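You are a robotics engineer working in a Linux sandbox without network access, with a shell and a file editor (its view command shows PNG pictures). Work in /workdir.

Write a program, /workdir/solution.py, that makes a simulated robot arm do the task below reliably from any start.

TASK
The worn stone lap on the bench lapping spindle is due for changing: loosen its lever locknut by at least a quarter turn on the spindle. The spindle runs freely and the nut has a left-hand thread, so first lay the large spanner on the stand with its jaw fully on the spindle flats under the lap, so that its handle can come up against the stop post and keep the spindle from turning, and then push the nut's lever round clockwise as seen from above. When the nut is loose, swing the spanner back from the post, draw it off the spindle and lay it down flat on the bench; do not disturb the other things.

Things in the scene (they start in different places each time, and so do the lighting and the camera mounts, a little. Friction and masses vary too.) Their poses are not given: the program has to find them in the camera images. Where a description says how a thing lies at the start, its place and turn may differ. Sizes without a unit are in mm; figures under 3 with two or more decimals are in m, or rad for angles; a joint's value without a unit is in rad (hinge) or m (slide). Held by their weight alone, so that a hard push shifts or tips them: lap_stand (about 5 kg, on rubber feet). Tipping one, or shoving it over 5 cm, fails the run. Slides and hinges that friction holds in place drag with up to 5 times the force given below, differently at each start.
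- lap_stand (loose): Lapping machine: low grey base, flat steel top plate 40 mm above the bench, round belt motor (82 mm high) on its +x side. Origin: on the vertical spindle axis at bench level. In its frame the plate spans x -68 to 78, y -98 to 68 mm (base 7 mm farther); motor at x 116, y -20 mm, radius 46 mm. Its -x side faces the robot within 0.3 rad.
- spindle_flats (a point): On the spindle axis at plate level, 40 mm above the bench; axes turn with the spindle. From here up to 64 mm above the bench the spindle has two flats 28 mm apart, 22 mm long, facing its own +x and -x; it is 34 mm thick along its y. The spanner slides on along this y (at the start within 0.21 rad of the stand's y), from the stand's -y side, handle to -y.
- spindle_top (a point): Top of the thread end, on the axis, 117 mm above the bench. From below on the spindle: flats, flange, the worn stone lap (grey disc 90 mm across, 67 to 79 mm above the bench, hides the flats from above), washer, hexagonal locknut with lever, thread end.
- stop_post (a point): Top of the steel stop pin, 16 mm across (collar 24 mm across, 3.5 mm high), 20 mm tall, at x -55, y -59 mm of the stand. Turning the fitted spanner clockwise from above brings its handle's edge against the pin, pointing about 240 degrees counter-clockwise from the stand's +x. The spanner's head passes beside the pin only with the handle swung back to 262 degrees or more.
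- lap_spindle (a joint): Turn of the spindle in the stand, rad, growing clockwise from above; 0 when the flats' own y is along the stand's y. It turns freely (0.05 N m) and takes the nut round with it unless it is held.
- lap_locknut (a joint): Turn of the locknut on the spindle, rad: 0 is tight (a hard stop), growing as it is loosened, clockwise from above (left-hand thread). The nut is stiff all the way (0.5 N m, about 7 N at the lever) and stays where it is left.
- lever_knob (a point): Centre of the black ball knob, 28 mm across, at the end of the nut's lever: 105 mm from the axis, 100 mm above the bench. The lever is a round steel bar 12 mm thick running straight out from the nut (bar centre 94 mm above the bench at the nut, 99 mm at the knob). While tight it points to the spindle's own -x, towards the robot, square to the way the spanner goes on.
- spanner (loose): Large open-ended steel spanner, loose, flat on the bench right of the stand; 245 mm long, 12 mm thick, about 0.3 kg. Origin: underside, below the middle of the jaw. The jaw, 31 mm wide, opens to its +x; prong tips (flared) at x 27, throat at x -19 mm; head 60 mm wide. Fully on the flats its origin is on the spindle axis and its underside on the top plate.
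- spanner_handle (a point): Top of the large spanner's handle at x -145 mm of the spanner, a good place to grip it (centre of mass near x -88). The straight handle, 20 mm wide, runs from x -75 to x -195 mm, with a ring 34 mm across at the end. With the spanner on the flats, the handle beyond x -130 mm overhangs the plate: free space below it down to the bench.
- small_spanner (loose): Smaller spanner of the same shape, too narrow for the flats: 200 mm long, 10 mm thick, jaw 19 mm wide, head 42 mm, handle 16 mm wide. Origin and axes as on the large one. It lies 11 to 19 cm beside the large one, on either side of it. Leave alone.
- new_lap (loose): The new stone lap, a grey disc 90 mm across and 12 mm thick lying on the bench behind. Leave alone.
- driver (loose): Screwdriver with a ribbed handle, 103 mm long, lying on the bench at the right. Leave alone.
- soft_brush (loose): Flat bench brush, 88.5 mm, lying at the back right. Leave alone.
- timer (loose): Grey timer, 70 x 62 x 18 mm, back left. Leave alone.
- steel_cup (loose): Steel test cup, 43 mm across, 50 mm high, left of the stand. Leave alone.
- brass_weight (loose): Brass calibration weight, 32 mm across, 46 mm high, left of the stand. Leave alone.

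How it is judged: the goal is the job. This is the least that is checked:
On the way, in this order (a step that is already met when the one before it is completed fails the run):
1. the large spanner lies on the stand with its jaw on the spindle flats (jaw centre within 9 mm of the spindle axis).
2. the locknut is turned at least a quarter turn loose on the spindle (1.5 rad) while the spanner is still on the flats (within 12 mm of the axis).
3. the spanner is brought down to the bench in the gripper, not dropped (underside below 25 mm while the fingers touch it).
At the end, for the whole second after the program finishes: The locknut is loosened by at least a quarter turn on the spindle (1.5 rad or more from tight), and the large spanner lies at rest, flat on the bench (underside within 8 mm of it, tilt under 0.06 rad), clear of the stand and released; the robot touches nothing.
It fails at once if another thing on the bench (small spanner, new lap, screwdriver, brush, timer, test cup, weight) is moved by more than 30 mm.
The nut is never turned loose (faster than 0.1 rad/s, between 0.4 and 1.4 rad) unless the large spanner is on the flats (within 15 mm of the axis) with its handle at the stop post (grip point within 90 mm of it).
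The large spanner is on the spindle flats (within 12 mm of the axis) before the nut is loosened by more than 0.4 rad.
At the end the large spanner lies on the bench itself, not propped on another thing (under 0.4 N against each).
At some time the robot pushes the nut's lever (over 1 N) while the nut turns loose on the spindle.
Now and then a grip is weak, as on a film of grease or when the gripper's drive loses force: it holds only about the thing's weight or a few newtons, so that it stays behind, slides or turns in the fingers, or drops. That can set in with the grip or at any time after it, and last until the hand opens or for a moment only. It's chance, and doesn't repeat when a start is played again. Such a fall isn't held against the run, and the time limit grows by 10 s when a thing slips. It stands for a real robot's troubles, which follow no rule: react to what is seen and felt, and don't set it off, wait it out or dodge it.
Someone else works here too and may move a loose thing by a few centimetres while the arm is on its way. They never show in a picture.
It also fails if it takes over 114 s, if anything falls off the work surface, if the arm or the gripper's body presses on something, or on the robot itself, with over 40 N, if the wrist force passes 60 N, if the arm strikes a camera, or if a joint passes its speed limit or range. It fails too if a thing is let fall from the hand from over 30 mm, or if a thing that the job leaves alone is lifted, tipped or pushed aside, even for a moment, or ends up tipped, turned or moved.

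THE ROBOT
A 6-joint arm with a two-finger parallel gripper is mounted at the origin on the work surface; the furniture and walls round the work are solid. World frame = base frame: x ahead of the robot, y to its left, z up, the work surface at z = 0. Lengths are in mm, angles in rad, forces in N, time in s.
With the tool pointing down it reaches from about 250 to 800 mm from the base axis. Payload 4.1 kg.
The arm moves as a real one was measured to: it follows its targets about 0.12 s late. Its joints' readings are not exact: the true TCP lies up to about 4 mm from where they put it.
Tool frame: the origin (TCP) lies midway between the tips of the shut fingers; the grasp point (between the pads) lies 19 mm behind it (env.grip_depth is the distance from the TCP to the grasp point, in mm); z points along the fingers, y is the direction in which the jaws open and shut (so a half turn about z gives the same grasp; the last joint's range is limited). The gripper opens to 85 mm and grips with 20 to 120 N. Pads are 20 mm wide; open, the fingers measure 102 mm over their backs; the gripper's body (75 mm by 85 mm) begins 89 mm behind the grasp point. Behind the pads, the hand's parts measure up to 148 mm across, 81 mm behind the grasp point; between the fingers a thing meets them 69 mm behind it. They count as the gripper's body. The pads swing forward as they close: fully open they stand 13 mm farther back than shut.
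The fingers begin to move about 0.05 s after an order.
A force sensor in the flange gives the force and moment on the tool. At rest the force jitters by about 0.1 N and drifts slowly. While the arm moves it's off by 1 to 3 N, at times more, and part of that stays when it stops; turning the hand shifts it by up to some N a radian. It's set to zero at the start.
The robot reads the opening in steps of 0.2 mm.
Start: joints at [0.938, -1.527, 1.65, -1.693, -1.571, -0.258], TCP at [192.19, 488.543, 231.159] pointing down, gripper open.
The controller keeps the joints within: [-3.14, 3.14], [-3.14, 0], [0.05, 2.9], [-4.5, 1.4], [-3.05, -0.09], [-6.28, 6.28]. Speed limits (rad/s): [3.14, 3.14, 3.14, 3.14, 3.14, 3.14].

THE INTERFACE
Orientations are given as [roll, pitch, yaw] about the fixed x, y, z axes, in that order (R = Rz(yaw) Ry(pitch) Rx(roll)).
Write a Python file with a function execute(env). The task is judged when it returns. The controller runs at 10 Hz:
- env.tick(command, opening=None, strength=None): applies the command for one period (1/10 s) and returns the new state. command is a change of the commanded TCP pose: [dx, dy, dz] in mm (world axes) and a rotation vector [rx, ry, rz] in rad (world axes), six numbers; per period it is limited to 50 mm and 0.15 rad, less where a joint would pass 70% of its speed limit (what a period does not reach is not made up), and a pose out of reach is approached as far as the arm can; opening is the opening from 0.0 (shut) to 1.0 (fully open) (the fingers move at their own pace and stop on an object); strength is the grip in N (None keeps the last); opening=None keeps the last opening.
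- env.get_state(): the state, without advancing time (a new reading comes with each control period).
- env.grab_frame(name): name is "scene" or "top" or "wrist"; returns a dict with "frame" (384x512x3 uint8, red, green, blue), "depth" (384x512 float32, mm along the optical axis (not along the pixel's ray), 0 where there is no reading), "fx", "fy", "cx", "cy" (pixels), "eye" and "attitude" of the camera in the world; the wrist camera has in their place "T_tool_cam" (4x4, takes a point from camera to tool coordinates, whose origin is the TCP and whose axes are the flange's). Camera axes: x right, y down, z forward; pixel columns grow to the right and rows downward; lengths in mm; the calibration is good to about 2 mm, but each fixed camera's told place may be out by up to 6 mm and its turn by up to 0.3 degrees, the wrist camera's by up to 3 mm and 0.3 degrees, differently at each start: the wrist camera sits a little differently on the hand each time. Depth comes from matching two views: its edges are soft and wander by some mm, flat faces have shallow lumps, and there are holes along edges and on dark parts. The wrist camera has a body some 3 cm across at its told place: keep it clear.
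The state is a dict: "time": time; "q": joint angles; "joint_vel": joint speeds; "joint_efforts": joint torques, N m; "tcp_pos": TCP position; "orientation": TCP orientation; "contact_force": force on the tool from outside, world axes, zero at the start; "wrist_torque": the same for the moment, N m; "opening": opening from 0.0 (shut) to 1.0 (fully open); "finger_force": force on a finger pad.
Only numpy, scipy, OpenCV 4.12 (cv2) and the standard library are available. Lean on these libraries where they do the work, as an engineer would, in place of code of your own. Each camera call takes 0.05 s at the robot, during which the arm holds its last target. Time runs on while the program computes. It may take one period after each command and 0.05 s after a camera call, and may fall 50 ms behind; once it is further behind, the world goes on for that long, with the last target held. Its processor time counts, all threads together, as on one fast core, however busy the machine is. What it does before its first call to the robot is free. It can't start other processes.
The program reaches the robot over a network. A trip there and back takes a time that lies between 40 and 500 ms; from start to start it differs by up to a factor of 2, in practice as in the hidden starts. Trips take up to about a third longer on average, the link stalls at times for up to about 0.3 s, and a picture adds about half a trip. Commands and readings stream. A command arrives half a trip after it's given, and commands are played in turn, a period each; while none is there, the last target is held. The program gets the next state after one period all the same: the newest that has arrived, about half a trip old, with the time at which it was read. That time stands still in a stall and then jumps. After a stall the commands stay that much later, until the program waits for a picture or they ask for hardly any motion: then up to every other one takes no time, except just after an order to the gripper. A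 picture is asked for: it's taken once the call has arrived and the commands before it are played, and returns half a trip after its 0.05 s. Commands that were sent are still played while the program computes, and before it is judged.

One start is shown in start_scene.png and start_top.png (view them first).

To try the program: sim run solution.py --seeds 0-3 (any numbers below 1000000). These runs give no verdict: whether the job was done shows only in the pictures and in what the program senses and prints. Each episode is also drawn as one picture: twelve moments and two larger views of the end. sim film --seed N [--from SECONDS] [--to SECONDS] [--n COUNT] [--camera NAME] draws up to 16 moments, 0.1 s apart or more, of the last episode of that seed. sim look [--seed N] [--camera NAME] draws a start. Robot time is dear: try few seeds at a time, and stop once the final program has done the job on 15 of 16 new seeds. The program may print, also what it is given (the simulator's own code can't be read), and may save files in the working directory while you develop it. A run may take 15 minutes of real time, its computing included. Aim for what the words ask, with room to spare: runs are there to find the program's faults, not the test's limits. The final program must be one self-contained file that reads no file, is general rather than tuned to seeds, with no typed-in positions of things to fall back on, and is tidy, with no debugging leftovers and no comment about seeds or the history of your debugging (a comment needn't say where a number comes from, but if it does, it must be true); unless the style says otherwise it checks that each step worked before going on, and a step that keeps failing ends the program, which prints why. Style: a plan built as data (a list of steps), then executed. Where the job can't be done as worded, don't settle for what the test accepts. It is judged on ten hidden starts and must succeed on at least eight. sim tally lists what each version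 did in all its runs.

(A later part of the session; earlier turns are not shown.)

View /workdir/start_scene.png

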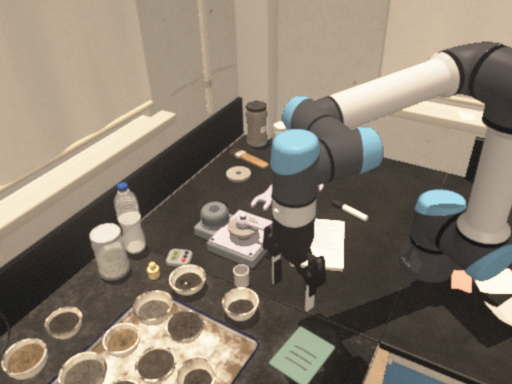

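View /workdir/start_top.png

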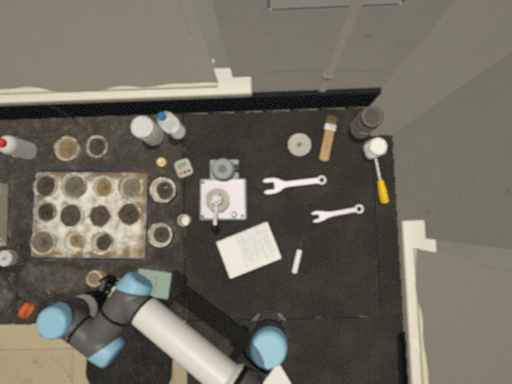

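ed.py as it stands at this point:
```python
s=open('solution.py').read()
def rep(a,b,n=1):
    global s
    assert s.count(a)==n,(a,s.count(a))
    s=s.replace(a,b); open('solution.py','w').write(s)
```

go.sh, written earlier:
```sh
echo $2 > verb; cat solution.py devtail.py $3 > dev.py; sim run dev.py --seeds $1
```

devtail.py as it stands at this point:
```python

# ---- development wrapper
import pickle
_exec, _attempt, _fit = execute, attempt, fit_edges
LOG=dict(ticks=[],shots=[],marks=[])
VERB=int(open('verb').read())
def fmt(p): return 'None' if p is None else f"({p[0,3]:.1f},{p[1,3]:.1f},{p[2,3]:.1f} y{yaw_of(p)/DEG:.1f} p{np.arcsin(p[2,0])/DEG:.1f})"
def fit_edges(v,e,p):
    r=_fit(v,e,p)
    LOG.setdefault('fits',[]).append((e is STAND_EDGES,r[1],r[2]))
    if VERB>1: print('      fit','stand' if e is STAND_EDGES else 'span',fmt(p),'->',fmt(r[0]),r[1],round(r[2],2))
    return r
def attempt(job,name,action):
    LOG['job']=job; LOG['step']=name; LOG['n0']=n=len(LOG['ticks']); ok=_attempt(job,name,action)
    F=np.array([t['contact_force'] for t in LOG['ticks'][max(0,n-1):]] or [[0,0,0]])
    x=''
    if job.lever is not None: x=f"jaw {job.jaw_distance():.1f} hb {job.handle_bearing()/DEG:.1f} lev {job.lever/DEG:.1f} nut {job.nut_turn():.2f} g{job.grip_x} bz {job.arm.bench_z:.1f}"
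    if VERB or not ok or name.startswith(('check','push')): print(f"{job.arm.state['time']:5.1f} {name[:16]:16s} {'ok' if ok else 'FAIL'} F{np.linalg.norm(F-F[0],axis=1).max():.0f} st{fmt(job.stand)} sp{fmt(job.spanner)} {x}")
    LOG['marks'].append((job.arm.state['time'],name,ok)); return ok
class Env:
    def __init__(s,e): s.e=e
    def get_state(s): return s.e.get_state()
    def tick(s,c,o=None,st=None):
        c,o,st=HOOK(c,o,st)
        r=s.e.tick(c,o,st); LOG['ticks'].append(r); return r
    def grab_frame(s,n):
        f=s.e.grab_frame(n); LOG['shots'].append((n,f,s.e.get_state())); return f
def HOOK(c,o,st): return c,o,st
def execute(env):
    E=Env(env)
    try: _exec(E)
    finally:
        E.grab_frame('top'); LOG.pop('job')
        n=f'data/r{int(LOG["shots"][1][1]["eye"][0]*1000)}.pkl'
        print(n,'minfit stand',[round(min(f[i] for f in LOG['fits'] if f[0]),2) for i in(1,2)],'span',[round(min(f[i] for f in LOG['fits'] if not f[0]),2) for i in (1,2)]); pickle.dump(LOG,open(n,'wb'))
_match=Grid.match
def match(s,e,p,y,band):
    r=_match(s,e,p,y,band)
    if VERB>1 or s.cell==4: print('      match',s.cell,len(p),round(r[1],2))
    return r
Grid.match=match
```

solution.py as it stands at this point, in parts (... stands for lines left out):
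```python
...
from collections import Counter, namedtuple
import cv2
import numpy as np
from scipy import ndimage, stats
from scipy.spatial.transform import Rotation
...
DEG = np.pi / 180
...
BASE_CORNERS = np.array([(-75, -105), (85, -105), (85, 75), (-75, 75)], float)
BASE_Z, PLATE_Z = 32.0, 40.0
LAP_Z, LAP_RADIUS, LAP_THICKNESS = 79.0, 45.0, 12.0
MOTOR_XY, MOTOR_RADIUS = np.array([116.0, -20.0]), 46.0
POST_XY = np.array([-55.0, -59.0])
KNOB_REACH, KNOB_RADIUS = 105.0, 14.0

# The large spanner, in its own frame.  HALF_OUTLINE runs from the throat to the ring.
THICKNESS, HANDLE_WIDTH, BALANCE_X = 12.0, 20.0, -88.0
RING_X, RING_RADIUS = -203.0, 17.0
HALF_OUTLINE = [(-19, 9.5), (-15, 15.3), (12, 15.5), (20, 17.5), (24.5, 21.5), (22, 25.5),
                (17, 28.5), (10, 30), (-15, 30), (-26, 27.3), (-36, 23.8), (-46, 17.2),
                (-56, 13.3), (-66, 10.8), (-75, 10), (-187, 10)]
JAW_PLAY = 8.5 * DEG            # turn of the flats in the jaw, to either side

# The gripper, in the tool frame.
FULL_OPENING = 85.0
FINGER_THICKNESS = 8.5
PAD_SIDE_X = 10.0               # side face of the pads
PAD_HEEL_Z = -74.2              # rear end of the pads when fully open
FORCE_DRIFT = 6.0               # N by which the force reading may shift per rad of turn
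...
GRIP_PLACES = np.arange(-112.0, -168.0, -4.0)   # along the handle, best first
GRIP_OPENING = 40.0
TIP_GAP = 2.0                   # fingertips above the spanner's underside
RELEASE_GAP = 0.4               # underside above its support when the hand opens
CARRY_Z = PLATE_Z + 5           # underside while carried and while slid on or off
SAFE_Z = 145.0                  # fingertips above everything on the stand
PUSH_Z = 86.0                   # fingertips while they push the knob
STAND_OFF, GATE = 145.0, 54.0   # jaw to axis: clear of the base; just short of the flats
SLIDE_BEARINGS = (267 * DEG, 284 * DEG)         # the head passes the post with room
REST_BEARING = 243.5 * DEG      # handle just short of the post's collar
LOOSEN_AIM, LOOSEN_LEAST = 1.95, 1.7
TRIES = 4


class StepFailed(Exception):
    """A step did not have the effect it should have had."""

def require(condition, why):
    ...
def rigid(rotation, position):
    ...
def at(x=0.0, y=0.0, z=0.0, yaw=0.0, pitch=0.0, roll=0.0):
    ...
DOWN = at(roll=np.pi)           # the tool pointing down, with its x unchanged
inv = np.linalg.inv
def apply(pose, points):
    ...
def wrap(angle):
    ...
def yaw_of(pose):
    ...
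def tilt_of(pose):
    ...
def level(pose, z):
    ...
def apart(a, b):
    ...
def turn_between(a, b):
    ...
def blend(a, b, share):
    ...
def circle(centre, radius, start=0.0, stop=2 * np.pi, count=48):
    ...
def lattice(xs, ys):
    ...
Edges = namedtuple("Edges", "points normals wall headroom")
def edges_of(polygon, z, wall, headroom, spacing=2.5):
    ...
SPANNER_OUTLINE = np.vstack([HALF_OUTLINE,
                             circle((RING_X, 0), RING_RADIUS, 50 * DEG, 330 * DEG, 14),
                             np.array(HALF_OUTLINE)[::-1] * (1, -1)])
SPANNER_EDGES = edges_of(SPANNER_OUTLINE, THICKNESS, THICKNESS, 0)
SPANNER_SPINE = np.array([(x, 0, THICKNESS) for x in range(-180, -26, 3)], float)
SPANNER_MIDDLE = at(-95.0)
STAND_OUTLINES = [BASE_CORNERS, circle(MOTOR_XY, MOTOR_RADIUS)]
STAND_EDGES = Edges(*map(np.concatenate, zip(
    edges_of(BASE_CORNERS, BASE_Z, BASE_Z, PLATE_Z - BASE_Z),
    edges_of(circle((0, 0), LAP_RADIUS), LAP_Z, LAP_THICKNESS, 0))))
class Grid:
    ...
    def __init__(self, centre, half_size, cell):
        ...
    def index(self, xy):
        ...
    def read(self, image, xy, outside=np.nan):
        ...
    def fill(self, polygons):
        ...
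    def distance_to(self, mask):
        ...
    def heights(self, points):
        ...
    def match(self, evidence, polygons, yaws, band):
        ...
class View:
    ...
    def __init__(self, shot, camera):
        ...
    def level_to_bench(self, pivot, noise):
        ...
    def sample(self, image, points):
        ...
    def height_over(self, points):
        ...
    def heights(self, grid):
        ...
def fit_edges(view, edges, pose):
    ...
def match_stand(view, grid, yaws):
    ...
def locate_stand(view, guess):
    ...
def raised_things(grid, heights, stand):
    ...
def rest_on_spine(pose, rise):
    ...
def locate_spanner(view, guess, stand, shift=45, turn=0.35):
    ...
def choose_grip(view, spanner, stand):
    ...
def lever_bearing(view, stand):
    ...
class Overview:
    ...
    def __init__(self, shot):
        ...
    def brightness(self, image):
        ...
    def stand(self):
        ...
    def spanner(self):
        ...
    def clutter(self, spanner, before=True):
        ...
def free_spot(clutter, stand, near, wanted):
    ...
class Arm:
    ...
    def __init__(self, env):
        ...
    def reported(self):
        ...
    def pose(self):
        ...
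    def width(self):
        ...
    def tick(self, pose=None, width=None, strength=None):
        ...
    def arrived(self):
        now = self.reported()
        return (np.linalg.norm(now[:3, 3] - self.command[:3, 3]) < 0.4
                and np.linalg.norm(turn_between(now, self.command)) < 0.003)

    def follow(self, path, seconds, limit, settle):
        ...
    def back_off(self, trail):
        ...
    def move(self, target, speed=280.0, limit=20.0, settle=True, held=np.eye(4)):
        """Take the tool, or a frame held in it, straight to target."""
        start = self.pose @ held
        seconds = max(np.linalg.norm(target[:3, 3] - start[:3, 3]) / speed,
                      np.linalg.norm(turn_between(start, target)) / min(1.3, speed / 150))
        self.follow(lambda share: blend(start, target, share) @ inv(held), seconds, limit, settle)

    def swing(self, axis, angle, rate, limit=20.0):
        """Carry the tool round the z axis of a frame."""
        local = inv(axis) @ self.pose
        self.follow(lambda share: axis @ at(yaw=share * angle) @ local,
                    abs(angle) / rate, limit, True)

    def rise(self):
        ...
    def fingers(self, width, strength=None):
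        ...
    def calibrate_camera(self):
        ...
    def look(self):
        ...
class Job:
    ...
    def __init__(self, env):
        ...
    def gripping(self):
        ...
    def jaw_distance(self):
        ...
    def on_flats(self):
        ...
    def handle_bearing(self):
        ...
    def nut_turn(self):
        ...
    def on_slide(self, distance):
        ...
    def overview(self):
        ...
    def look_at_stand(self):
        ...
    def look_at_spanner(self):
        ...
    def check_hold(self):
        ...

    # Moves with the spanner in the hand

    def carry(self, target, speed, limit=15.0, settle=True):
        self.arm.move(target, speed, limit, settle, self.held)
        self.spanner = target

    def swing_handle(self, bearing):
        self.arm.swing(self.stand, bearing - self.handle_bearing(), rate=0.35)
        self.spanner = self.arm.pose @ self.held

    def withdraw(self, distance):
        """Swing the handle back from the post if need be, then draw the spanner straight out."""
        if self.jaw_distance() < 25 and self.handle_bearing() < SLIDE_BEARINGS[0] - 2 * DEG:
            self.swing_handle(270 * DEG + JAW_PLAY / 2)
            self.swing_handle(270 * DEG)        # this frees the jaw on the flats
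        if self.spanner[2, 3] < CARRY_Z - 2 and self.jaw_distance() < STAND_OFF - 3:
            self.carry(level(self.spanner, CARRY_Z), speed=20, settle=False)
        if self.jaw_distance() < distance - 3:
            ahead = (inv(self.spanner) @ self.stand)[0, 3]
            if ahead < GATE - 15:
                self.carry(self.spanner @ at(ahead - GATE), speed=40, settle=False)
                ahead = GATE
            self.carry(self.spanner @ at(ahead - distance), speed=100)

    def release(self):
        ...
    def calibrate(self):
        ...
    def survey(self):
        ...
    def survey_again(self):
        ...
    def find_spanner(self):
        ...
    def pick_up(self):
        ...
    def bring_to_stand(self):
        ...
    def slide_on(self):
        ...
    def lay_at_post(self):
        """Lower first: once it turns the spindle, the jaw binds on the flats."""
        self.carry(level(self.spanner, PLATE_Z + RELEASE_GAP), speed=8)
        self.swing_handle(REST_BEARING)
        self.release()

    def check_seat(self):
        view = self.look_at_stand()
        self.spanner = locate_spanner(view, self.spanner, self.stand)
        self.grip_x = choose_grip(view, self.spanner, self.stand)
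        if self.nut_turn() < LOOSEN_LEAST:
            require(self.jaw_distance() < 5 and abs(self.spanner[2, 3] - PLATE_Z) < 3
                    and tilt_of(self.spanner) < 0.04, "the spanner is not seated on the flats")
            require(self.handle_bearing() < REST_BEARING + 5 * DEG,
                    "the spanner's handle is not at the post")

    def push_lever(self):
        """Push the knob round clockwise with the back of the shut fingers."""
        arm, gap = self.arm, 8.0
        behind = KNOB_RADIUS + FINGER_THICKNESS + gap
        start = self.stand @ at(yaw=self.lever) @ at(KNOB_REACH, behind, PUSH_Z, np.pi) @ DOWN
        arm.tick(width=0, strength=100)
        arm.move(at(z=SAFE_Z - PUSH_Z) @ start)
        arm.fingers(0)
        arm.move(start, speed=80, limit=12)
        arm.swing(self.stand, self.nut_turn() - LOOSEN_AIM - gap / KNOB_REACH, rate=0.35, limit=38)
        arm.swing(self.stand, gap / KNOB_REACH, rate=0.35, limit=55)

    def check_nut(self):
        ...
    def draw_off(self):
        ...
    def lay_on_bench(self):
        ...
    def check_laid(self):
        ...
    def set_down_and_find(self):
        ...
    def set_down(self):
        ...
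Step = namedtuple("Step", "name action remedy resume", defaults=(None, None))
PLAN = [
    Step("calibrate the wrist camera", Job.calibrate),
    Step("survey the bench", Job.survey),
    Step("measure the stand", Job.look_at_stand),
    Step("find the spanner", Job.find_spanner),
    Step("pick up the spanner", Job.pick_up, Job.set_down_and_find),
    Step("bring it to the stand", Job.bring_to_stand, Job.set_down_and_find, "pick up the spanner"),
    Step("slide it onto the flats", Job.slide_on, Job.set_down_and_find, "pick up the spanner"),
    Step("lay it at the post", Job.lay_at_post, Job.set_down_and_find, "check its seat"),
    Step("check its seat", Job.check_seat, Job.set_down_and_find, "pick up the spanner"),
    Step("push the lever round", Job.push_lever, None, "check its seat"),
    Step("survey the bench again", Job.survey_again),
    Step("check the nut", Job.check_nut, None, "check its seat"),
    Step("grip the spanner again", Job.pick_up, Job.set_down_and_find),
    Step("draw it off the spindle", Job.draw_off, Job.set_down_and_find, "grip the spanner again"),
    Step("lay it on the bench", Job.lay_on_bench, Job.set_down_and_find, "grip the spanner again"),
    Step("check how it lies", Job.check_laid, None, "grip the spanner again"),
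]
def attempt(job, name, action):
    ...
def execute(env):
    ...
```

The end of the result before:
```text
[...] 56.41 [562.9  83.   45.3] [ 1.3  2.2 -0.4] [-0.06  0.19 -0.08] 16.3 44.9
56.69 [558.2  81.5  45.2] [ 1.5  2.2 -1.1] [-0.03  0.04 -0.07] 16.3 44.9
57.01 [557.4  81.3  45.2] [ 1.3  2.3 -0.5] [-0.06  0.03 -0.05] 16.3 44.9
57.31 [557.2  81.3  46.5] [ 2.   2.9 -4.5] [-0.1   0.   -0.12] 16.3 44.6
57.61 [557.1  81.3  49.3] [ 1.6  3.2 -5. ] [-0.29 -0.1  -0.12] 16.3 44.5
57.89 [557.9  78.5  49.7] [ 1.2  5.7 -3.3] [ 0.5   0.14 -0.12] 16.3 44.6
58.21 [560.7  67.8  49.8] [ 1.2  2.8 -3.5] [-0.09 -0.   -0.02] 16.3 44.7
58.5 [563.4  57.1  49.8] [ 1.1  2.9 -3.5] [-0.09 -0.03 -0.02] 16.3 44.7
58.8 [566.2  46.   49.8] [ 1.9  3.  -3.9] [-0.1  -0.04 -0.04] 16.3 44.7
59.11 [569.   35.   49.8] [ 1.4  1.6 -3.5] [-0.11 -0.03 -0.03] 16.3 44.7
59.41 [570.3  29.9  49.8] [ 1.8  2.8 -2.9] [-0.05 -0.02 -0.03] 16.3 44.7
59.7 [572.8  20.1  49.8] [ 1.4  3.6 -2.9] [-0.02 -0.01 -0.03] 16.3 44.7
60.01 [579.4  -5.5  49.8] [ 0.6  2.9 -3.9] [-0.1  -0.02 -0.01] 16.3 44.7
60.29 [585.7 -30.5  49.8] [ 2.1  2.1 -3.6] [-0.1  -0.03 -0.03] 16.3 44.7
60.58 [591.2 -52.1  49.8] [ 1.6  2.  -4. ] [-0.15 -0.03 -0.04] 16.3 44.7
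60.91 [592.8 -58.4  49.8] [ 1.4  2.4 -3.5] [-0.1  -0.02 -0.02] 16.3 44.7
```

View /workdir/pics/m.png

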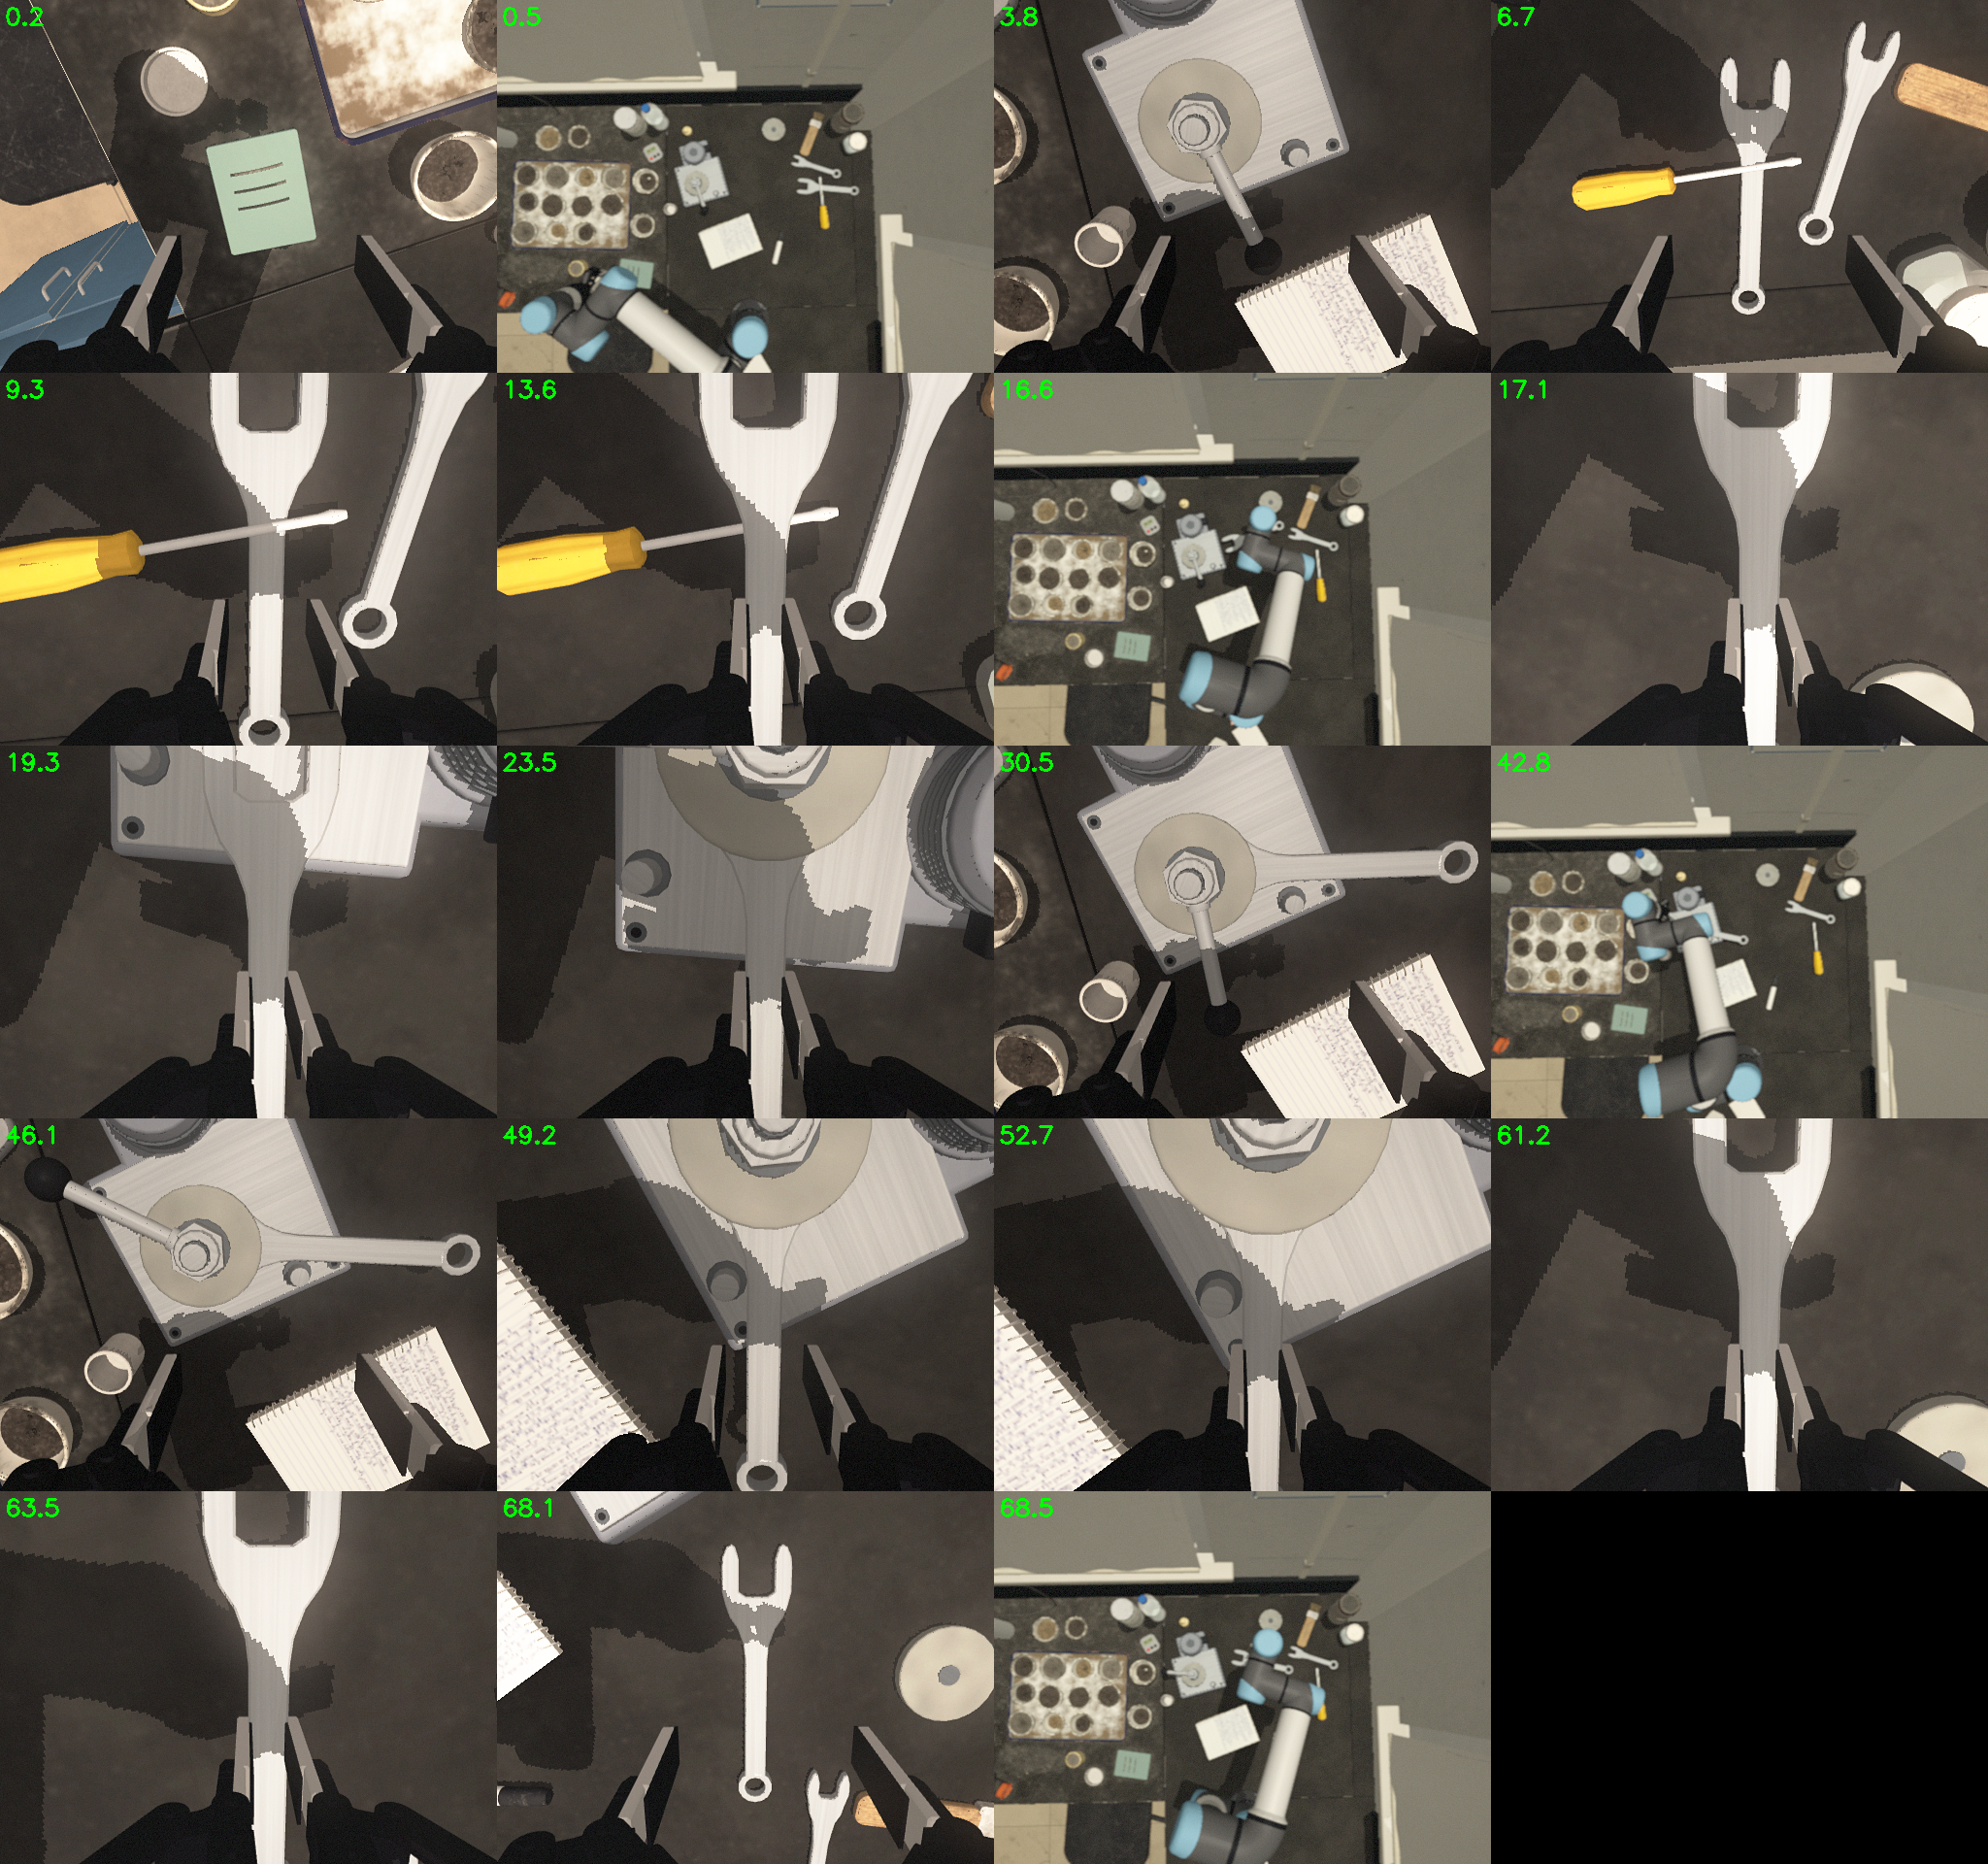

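```bash
cd /workdir; python3 - <<'E'
from ed import rep
rep('JAW_PLAY = 8.5 * DEG ','JAW_PLAY = 12.5 * DEG')
rep('REST_BEARING = 243.5 * DEG ','REST_BEARING = 244.0 * DEG ')
rep('''        self.swing_handle(REST_BEARING)
''','''        self.swing_handle(REST_BEARING, overshoot=-DEG)
''')
rep('''            self.swing_handle(270 * DEG + JAW_PLAY / 2)
            self.swing_handle(270 * DEG)        # this frees the jaw on the flats
''','''            self.swing_handle(270 * DEG, overshoot=JAW_PLAY / 2)
''')
rep('''    def swing_handle(self, bearing):
        self.arm.swing(self.stand, bearing - self.handle_bearing(), rate=0.35)
''','''    def swing_handle(self, bearing, overshoot):
        """Swing past the bearing and back to it, which frees the jaw on the flats."""
        self.arm.swing(self.stand, bearing + overshoot - self.handle_bearing(), settle=False)
        self.arm.swing(self.stand, -overshoot)
''')
rep('def swing(self, axis, angle, rate, limit=20.0):','def swing(self, axis, angle, limit=20.0, settle=True):')
rep('abs(angle) / rate, limit, True)','abs(angle) / SWING_RATE, limit, settle)')
rep('LOOSEN_AIM, L','SWING_RATE = 0.35               # rad/s round the spindle\nLOOSEN_AIM, L')
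rep('rate=0.35, limit=38','limit=38');rep('rate=0.35, limit=55','limit=55')
rep('''        now = self.reported()
        return (np.linalg.norm(now[:3, 3] - self.command[:3, 3]) < 0.4
                and np.linalg.norm(turn_between(now, self.command)) < 0.003)''','''        """At the commanded pose, or at rest as near to it as a load allows."""
        now = self.reported()
        error = max(np.linalg.norm(now[:3, 3] - self.command[:3, 3]),
                    130 * np.linalg.norm(turn_between(now, self.command)))
        return error < (3.0 if np.abs(self.state["joint_vel"]).max() < 0.005 else 0.4)''')
rep('''        if self.nut_turn() < LOOSEN_LEAST:
            require(self.jaw_distance() < 5 and abs(self.spanner[2, 3] - PLATE_Z) < 3
                    and tilt_of(self.spanner) < 0.04, "the spanner is not seated on the flats")
''','''        require(self.jaw_distance() < 11, "the spanner is off the flats")
        if self.nut_turn() < LOOSEN_LEAST:
            require(np.hypot(self.jaw_distance(), self.spanner[2, 3] - PLATE_Z) < 5,
                    "the spanner is not fully seated on the flats")
''')
rep('''        arm, gap = self.arm, 8.0
''','''        if self.nut_turn() >= LOOSEN_LEAST:
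            return
        arm, gap = self.arm, 8.0
''')
E
sed -i 's/if VERB>1 or s.cell==4:/if VERB>1 or (s.cell==4 and r[1]<.3):/' devtail.py
cat > inj.py <<'E'
INJ=eval(open('inj.txt').read()); _st=dict(n=0)
def HOOK(c,o,st):
    job=LOG.get('job')
    if _st['n']>0:
        _st['n']-=1
        if o is not None: _st['n']=0
        elif _st['n']==0: o=0.0
    elif INJ and job and job.held is not None and LOG['step'].startswith(INJ[0][0]):
        d=apart(job.arm.pose@job.held,job.stand)
        if INJ[0][1]<d<INJ[0][2]:
            print('   INJECT drop',job.arm.state['time'],d); INJ.pop(0); _st['n']=4; o=.4
    return c,o,st
E
echo '[("slide",50,80),("draw",10,30)]' > inj.txt; sh go.sh 5 1 inj.py;  sh go.sh 2 1
```

```text
seed 5: ran (119.68 s, 3.39 s of it while the program computed)
  peaks (forces smoothed over 0.04 s; joint_speed as a share of its limit): {'wrist_N': 18.65, 'joint_speed': 0.53}
  printed:
      0.0 calibrate the wr ok F0 stNone spNone 
      0.0 survey the bench ok F0 st(572.0,104.0,0.0 y-5.7 p-0.0) sp(574.4,-258.1,0.0 y81.3 p0.0) 
      4.8 measure the stan ok F7 st(570.6,102.6,0.0 y-7.5 p0.0) sp(574.4,-258.1,0.0 y81.3 p0.0) jaw 360.7 hb 268.7 lev 190.9 nut -0.43 gNone bz 2.4
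      7.8 find the spanner ok F4 st(570.6,102.6,0.0 y-7.5 p0.0) sp(578.4,-256.0,-0.2 y80.6 p-0.0) jaw 358.7 hb 268.1 lev 190.9 nut -0.44 g-164.0 bz 2.8
    17.7 s, pick up the spanner: the hand met a force of 20 N
     17.7 pick up the span FAIL F20 st(570.6,102.6,0.0 y-7.5 p0.0) sp(579.4,-256.2,-0.1 y80.6 p-0.0) jaw 358.9 hb 268.1 lev 190.9 nut -0.44 g-164.0 bz 2.7
     21.2 recover          ok F2 st(570.6,102.6,0.0 y-7.5 p0.0) sp(577.6,-261.8,-0.1 y80.7 p0.0) jaw 364.5 hb 268.2 lev 190.9 nut -0.44 g-164.0 bz 2.9
     29.2 pick up the span ok F12 st(570.6,102.6,0.0 y-7.5 p0.0) sp(578.7,-262.2,42.4 y80.6 p-0.5) jaw 364.9 hb 268.0 lev 190.9 nut -0.44 g-164.0 bz 2.7
     32.5 bring it to the  ok F2 st(570.6,102.6,0.0 y-7.5 p0.0) sp(579.4,-42.1,45.1 y93.5 p-0.1) jaw 144.9 hb 280.9 lev 190.9 nut -0.22 g-164.0 bz 2.5
       INJECT drop 33.65 78.47496583947961
    34.1 s, slide it onto the flats: the grip has gone weak
     34.1 slide it onto th FAIL F3 st(570.6,102.6,0.0 y-7.5 p0.0) sp(579.4,-42.1,45.1 y93.5 p-0.1) jaw 144.9 hb 280.9 lev 190.9 nut -0.22 g-164.0 bz 2.5
     37.5 recover          ok F1 st(570.6,102.6,0.0 y-7.5 p0.0) sp(573.5,23.6,43.8 y93.8 p11.5) jaw 79.1 hb 281.3 lev 190.9 nut -0.21 g-128.0 bz 2.6
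     45.0 pick up the span ok F9 st(570.6,102.6,0.0 y-7.5 p0.0) sp(573.8,22.7,42.2 y93.9 p-0.6) jaw 79.9 hb 281.3 lev 190.9 nut -0.21 g-128.0 bz 2.4
     45.0 bring it to the  ok F0 st(570.6,102.6,0.0 y-7.5 p0.0) sp(573.8,22.7,42.2 y93.9 p-0.6) jaw 79.9 hb 281.3 lev 190.9 nut -0.21 g-128.0 bz 2.4
     51.7 slide it onto th ok F2 st(572.1,102.9,0.0 y-7.4 p0.0) sp(572.2,102.5,45.3 y93.4 p0.1) jaw 0.4 hb 280.9 lev 190.9 nut -0.22 g-128.0 bz 2.4
     56.9 lay it at the po ok F4 st(572.1,102.9,0.0 y-7.4 p0.0) sp(571.9,102.5,40.4 y56.6 p-0.0) jaw 0.4 hb 244.0 lev 190.9 nut -0.86 g-128.0 bz 2.4
     60.5 check its seat   ok F3 st(570.7,102.6,-0.0 y-7.3 p0.0) sp(570.5,102.6,41.0 y57.6 p0.5) jaw 0.2 hb 244.8 lev 165.6 nut -0.41 g-112.0 bz 2.4
     72.4 push the lever r ok F15 st(570.7,102.6,-0.0 y-7.3 p0.0) sp(570.5,102.6,41.0 y57.6 p0.5) jaw 0.2 hb 244.8 lev 165.6 nut -0.41 g-112.0 bz 2.4
     72.4 survey the bench ok F0 st(570.7,102.6,-0.0 y-7.3 p0.0) sp(570.5,102.6,41.0 y57.6 p0.5) jaw 0.2 hb 244.8 lev 165.6 nut -0.41 g-112.0 bz 2.4
     76.6 check the nut    ok F5 st(570.7,102.5,0.0 y-7.5 p0.0) sp(570.5,103.3,40.7 y55.5 p0.2) jaw 0.8 hb 243.0 lev 32.0 nut 1.89 g-112.0 bz 2.4
     84.0 grip the spanner ok F9 st(571.9,103.3,0.0 y-7.1 p0.0) sp(571.9,103.1,40.7 y55.4 p0.2) jaw 0.2 hb 242.5 lev 32.0 nut 1.88 g-112.0 bz 2.2
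       INJECT drop 88.25 13.590390670799398
    88.7 s, draw it off the spindle: the grip has gone weak
     88.7 draw it off the  FAIL F7 st(571.9,103.3,0.0 y-7.1 p0.0) sp(572.0,103.1,45.0 y82.9 p0.0) jaw 0.2 hb 270.0 lev 32.0 nut 2.36 g-112.0 bz 2.2
     97.6 recover          ok F4 st(571.9,103.3,0.0 y-7.1 p0.0) sp(565.7,58.8,45.8 y81.8 p6.4) jaw 44.8 hb 268.8 lev 32.0 nut 2.34 g-112.0 bz 2.4
    106.4 grip the spanner ok F5 st(571.7,102.8,0.0 y-7.4 p0.0) sp(569.3,87.9,43.1 y81.6 p-0.4) jaw 15.2 hb 269.0 lev 32.0 nut 2.35 g-112.0 bz 2.3
    110.0 draw it off the  ok F1 st(571.7,102.8,0.0 y-7.4 p0.0) sp(550.5,-40.4,44.7 y81.6 p-0.1) jaw 144.8 hb 269.0 lev 32.0 nut 2.35 g-112.0 bz 2.3
    115.0 lay it on the be ok F4 st(571.7,102.8,0.0 y-7.4 p0.0) sp(594.6,-83.2,0.4 y52.4 p0.0) jaw 187.4 hb 239.8 lev 32.0 nut 1.84 g-112.0 bz 2.2
    117.7 check how it lie ok F2 st(571.7,102.8,0.0 y-7.4 p0.0) sp(594.1,-82.8,0.1 y52.3 p0.0) jaw 186.9 hb 239.7 lev 32.0 nut 1.84 g-140.0 bz 2.6
    Done: the nut is loose and the spanner lies on the bench.
    data/r416185.pkl minfit stand [60, np.float64(0.7)] span [53, np.float64(0.57)]
seed 5 drawn, picture: /workdir/pics/film_8_5.png
1 run
seed 2: ran (72.0 s, 2.4 s of it while the program computed)
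  peaks (forces smoothed over 0.04 s; joint_speed as a share of its limit): {'wrist_N': 13.07, 'joint_speed': 0.55}; upsets: ['spanner was moved 19 mm at 5.8 s']
  printed:
      0.0 calibrate the wr ok F0 stNone spNone 
      0.0 survey the bench ok F0 st(600.0,188.0,0.0 y-12.6 p-0.0) sp(440.3,-152.2,0.0 y67.5 p0.0) 
      4.2 measure the stan ok F4 st(598.0,189.4,0.0 y-13.4 p0.0) sp(440.3,-152.2,0.0 y67.5 p0.0) jaw 376.2 hb 261.0 lev 178.2 nut -0.34 gNone bz 2.6
      7.1 find the spanner ok F4 st(598.0,189.4,0.0 y-13.4 p0.0) sp(455.1,-163.1,0.1 y66.1 p0.1) jaw 380.3 hb 259.5 lev 178.2 nut -0.37 g-112.0 bz 2.4
     14.4 pick up the span ok F7 st(598.0,189.4,0.0 y-13.4 p0.0) sp(456.1,-163.0,43.6 y66.0 p-0.3) jaw 379.9 hb 259.5 lev 178.2 nut -0.37 g-112.0 bz 2.1
     17.6 bring it to the  ok F2 st(598.0,189.4,0.0 y-13.4 p0.0) sp(559.7,49.5,44.8 y74.7 p0.0) jaw 145.1 hb 268.2 lev 178.2 nut -0.22 g-112.0 bz 2.2
     24.6 slide it onto th ok F2 st(599.3,189.6,0.0 y-13.7 p0.0) sp(599.8,190.1,45.0 y74.5 p0.1) jaw 0.7 hb 268.2 lev 178.2 nut -0.22 g-112.0 bz 2.4
     29.0 lay it at the po ok F3 st(599.3,189.6,0.0 y-13.7 p0.0) sp(600.0,189.9,40.4 y50.3 p0.0) jaw 0.7 hb 244.0 lev 178.2 nut -0.64 g-112.0 bz 2.4
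     32.5 check its seat   ok F3 st(597.9,189.4,0.0 y-13.5 p0.0) sp(597.5,189.1,40.7 y51.6 p0.3) jaw 0.6 hb 245.1 lev 165.7 nut -0.40 g-112.0 bz 2.6
     44.3 push the lever r ok F15 st(597.9,189.4,0.0 y-13.5 p0.0) sp(597.5,189.1,40.7 y51.6 p0.3) jaw 0.6 hb 245.1 lev 165.7 nut -0.40 g-112.0 bz 2.6
     44.3 survey the bench ok F0 st(597.9,189.4,0.0 y-13.5 p0.0) sp(597.5,189.1,40.7 y51.6 p0.3) jaw 0.6 hb 245.1 lev 165.7 nut -0.40 g-112.0 bz 2.6
     48.3 check the nut    ok F3 st(597.9,189.3,-0.0 y-13.5 p0.0) sp(597.2,189.0,40.4 y49.1 p0.1) jaw 0.8 hb 242.6 lev 31.7 nut 1.89 g-136.0 bz 2.6
     55.1 grip the spanner ok F8 st(599.4,189.3,0.0 y-13.5 p0.0) sp(598.8,188.6,40.2 y49.2 p0.0) jaw 1.0 hb 242.7 lev 31.7 nut 1.89 g-136.0 bz 2.2
     62.9 draw it off the  ok F7 st(599.4,189.3,0.0 y-13.5 p0.0) sp(565.4,47.9,44.1 y76.5 p-0.3) jaw 145.5 hb 270.0 lev 31.7 nut 2.37 g-136.0 bz 2.3
     67.4 lay it on the be ok F3 st(599.4,189.3,0.0 y-13.5 p0.0) sp(565.4,-0.1,0.4 y76.5 p0.0) jaw 192.5 hb 270.0 lev 31.7 nut 2.37 g-136.0 bz 2.2
     70.1 check how it lie ok F2 st(599.4,189.3,0.0 y-13.5 p0.0) sp(564.7,0.4,-0.0 y76.4 p0.0) jaw 192.1 hb 269.8 lev 31.7 nut 2.37 g-112.0 bz 2.6
    Done: the nut is loose and the spanner lies on the bench.
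    data/r425848.pkl minfit stand [69, np.float64(0.72)] span [60, np.float64(0.92)]
seed 2 drawn, picture: /workdir/pics/film_9_2.png
1 run
```

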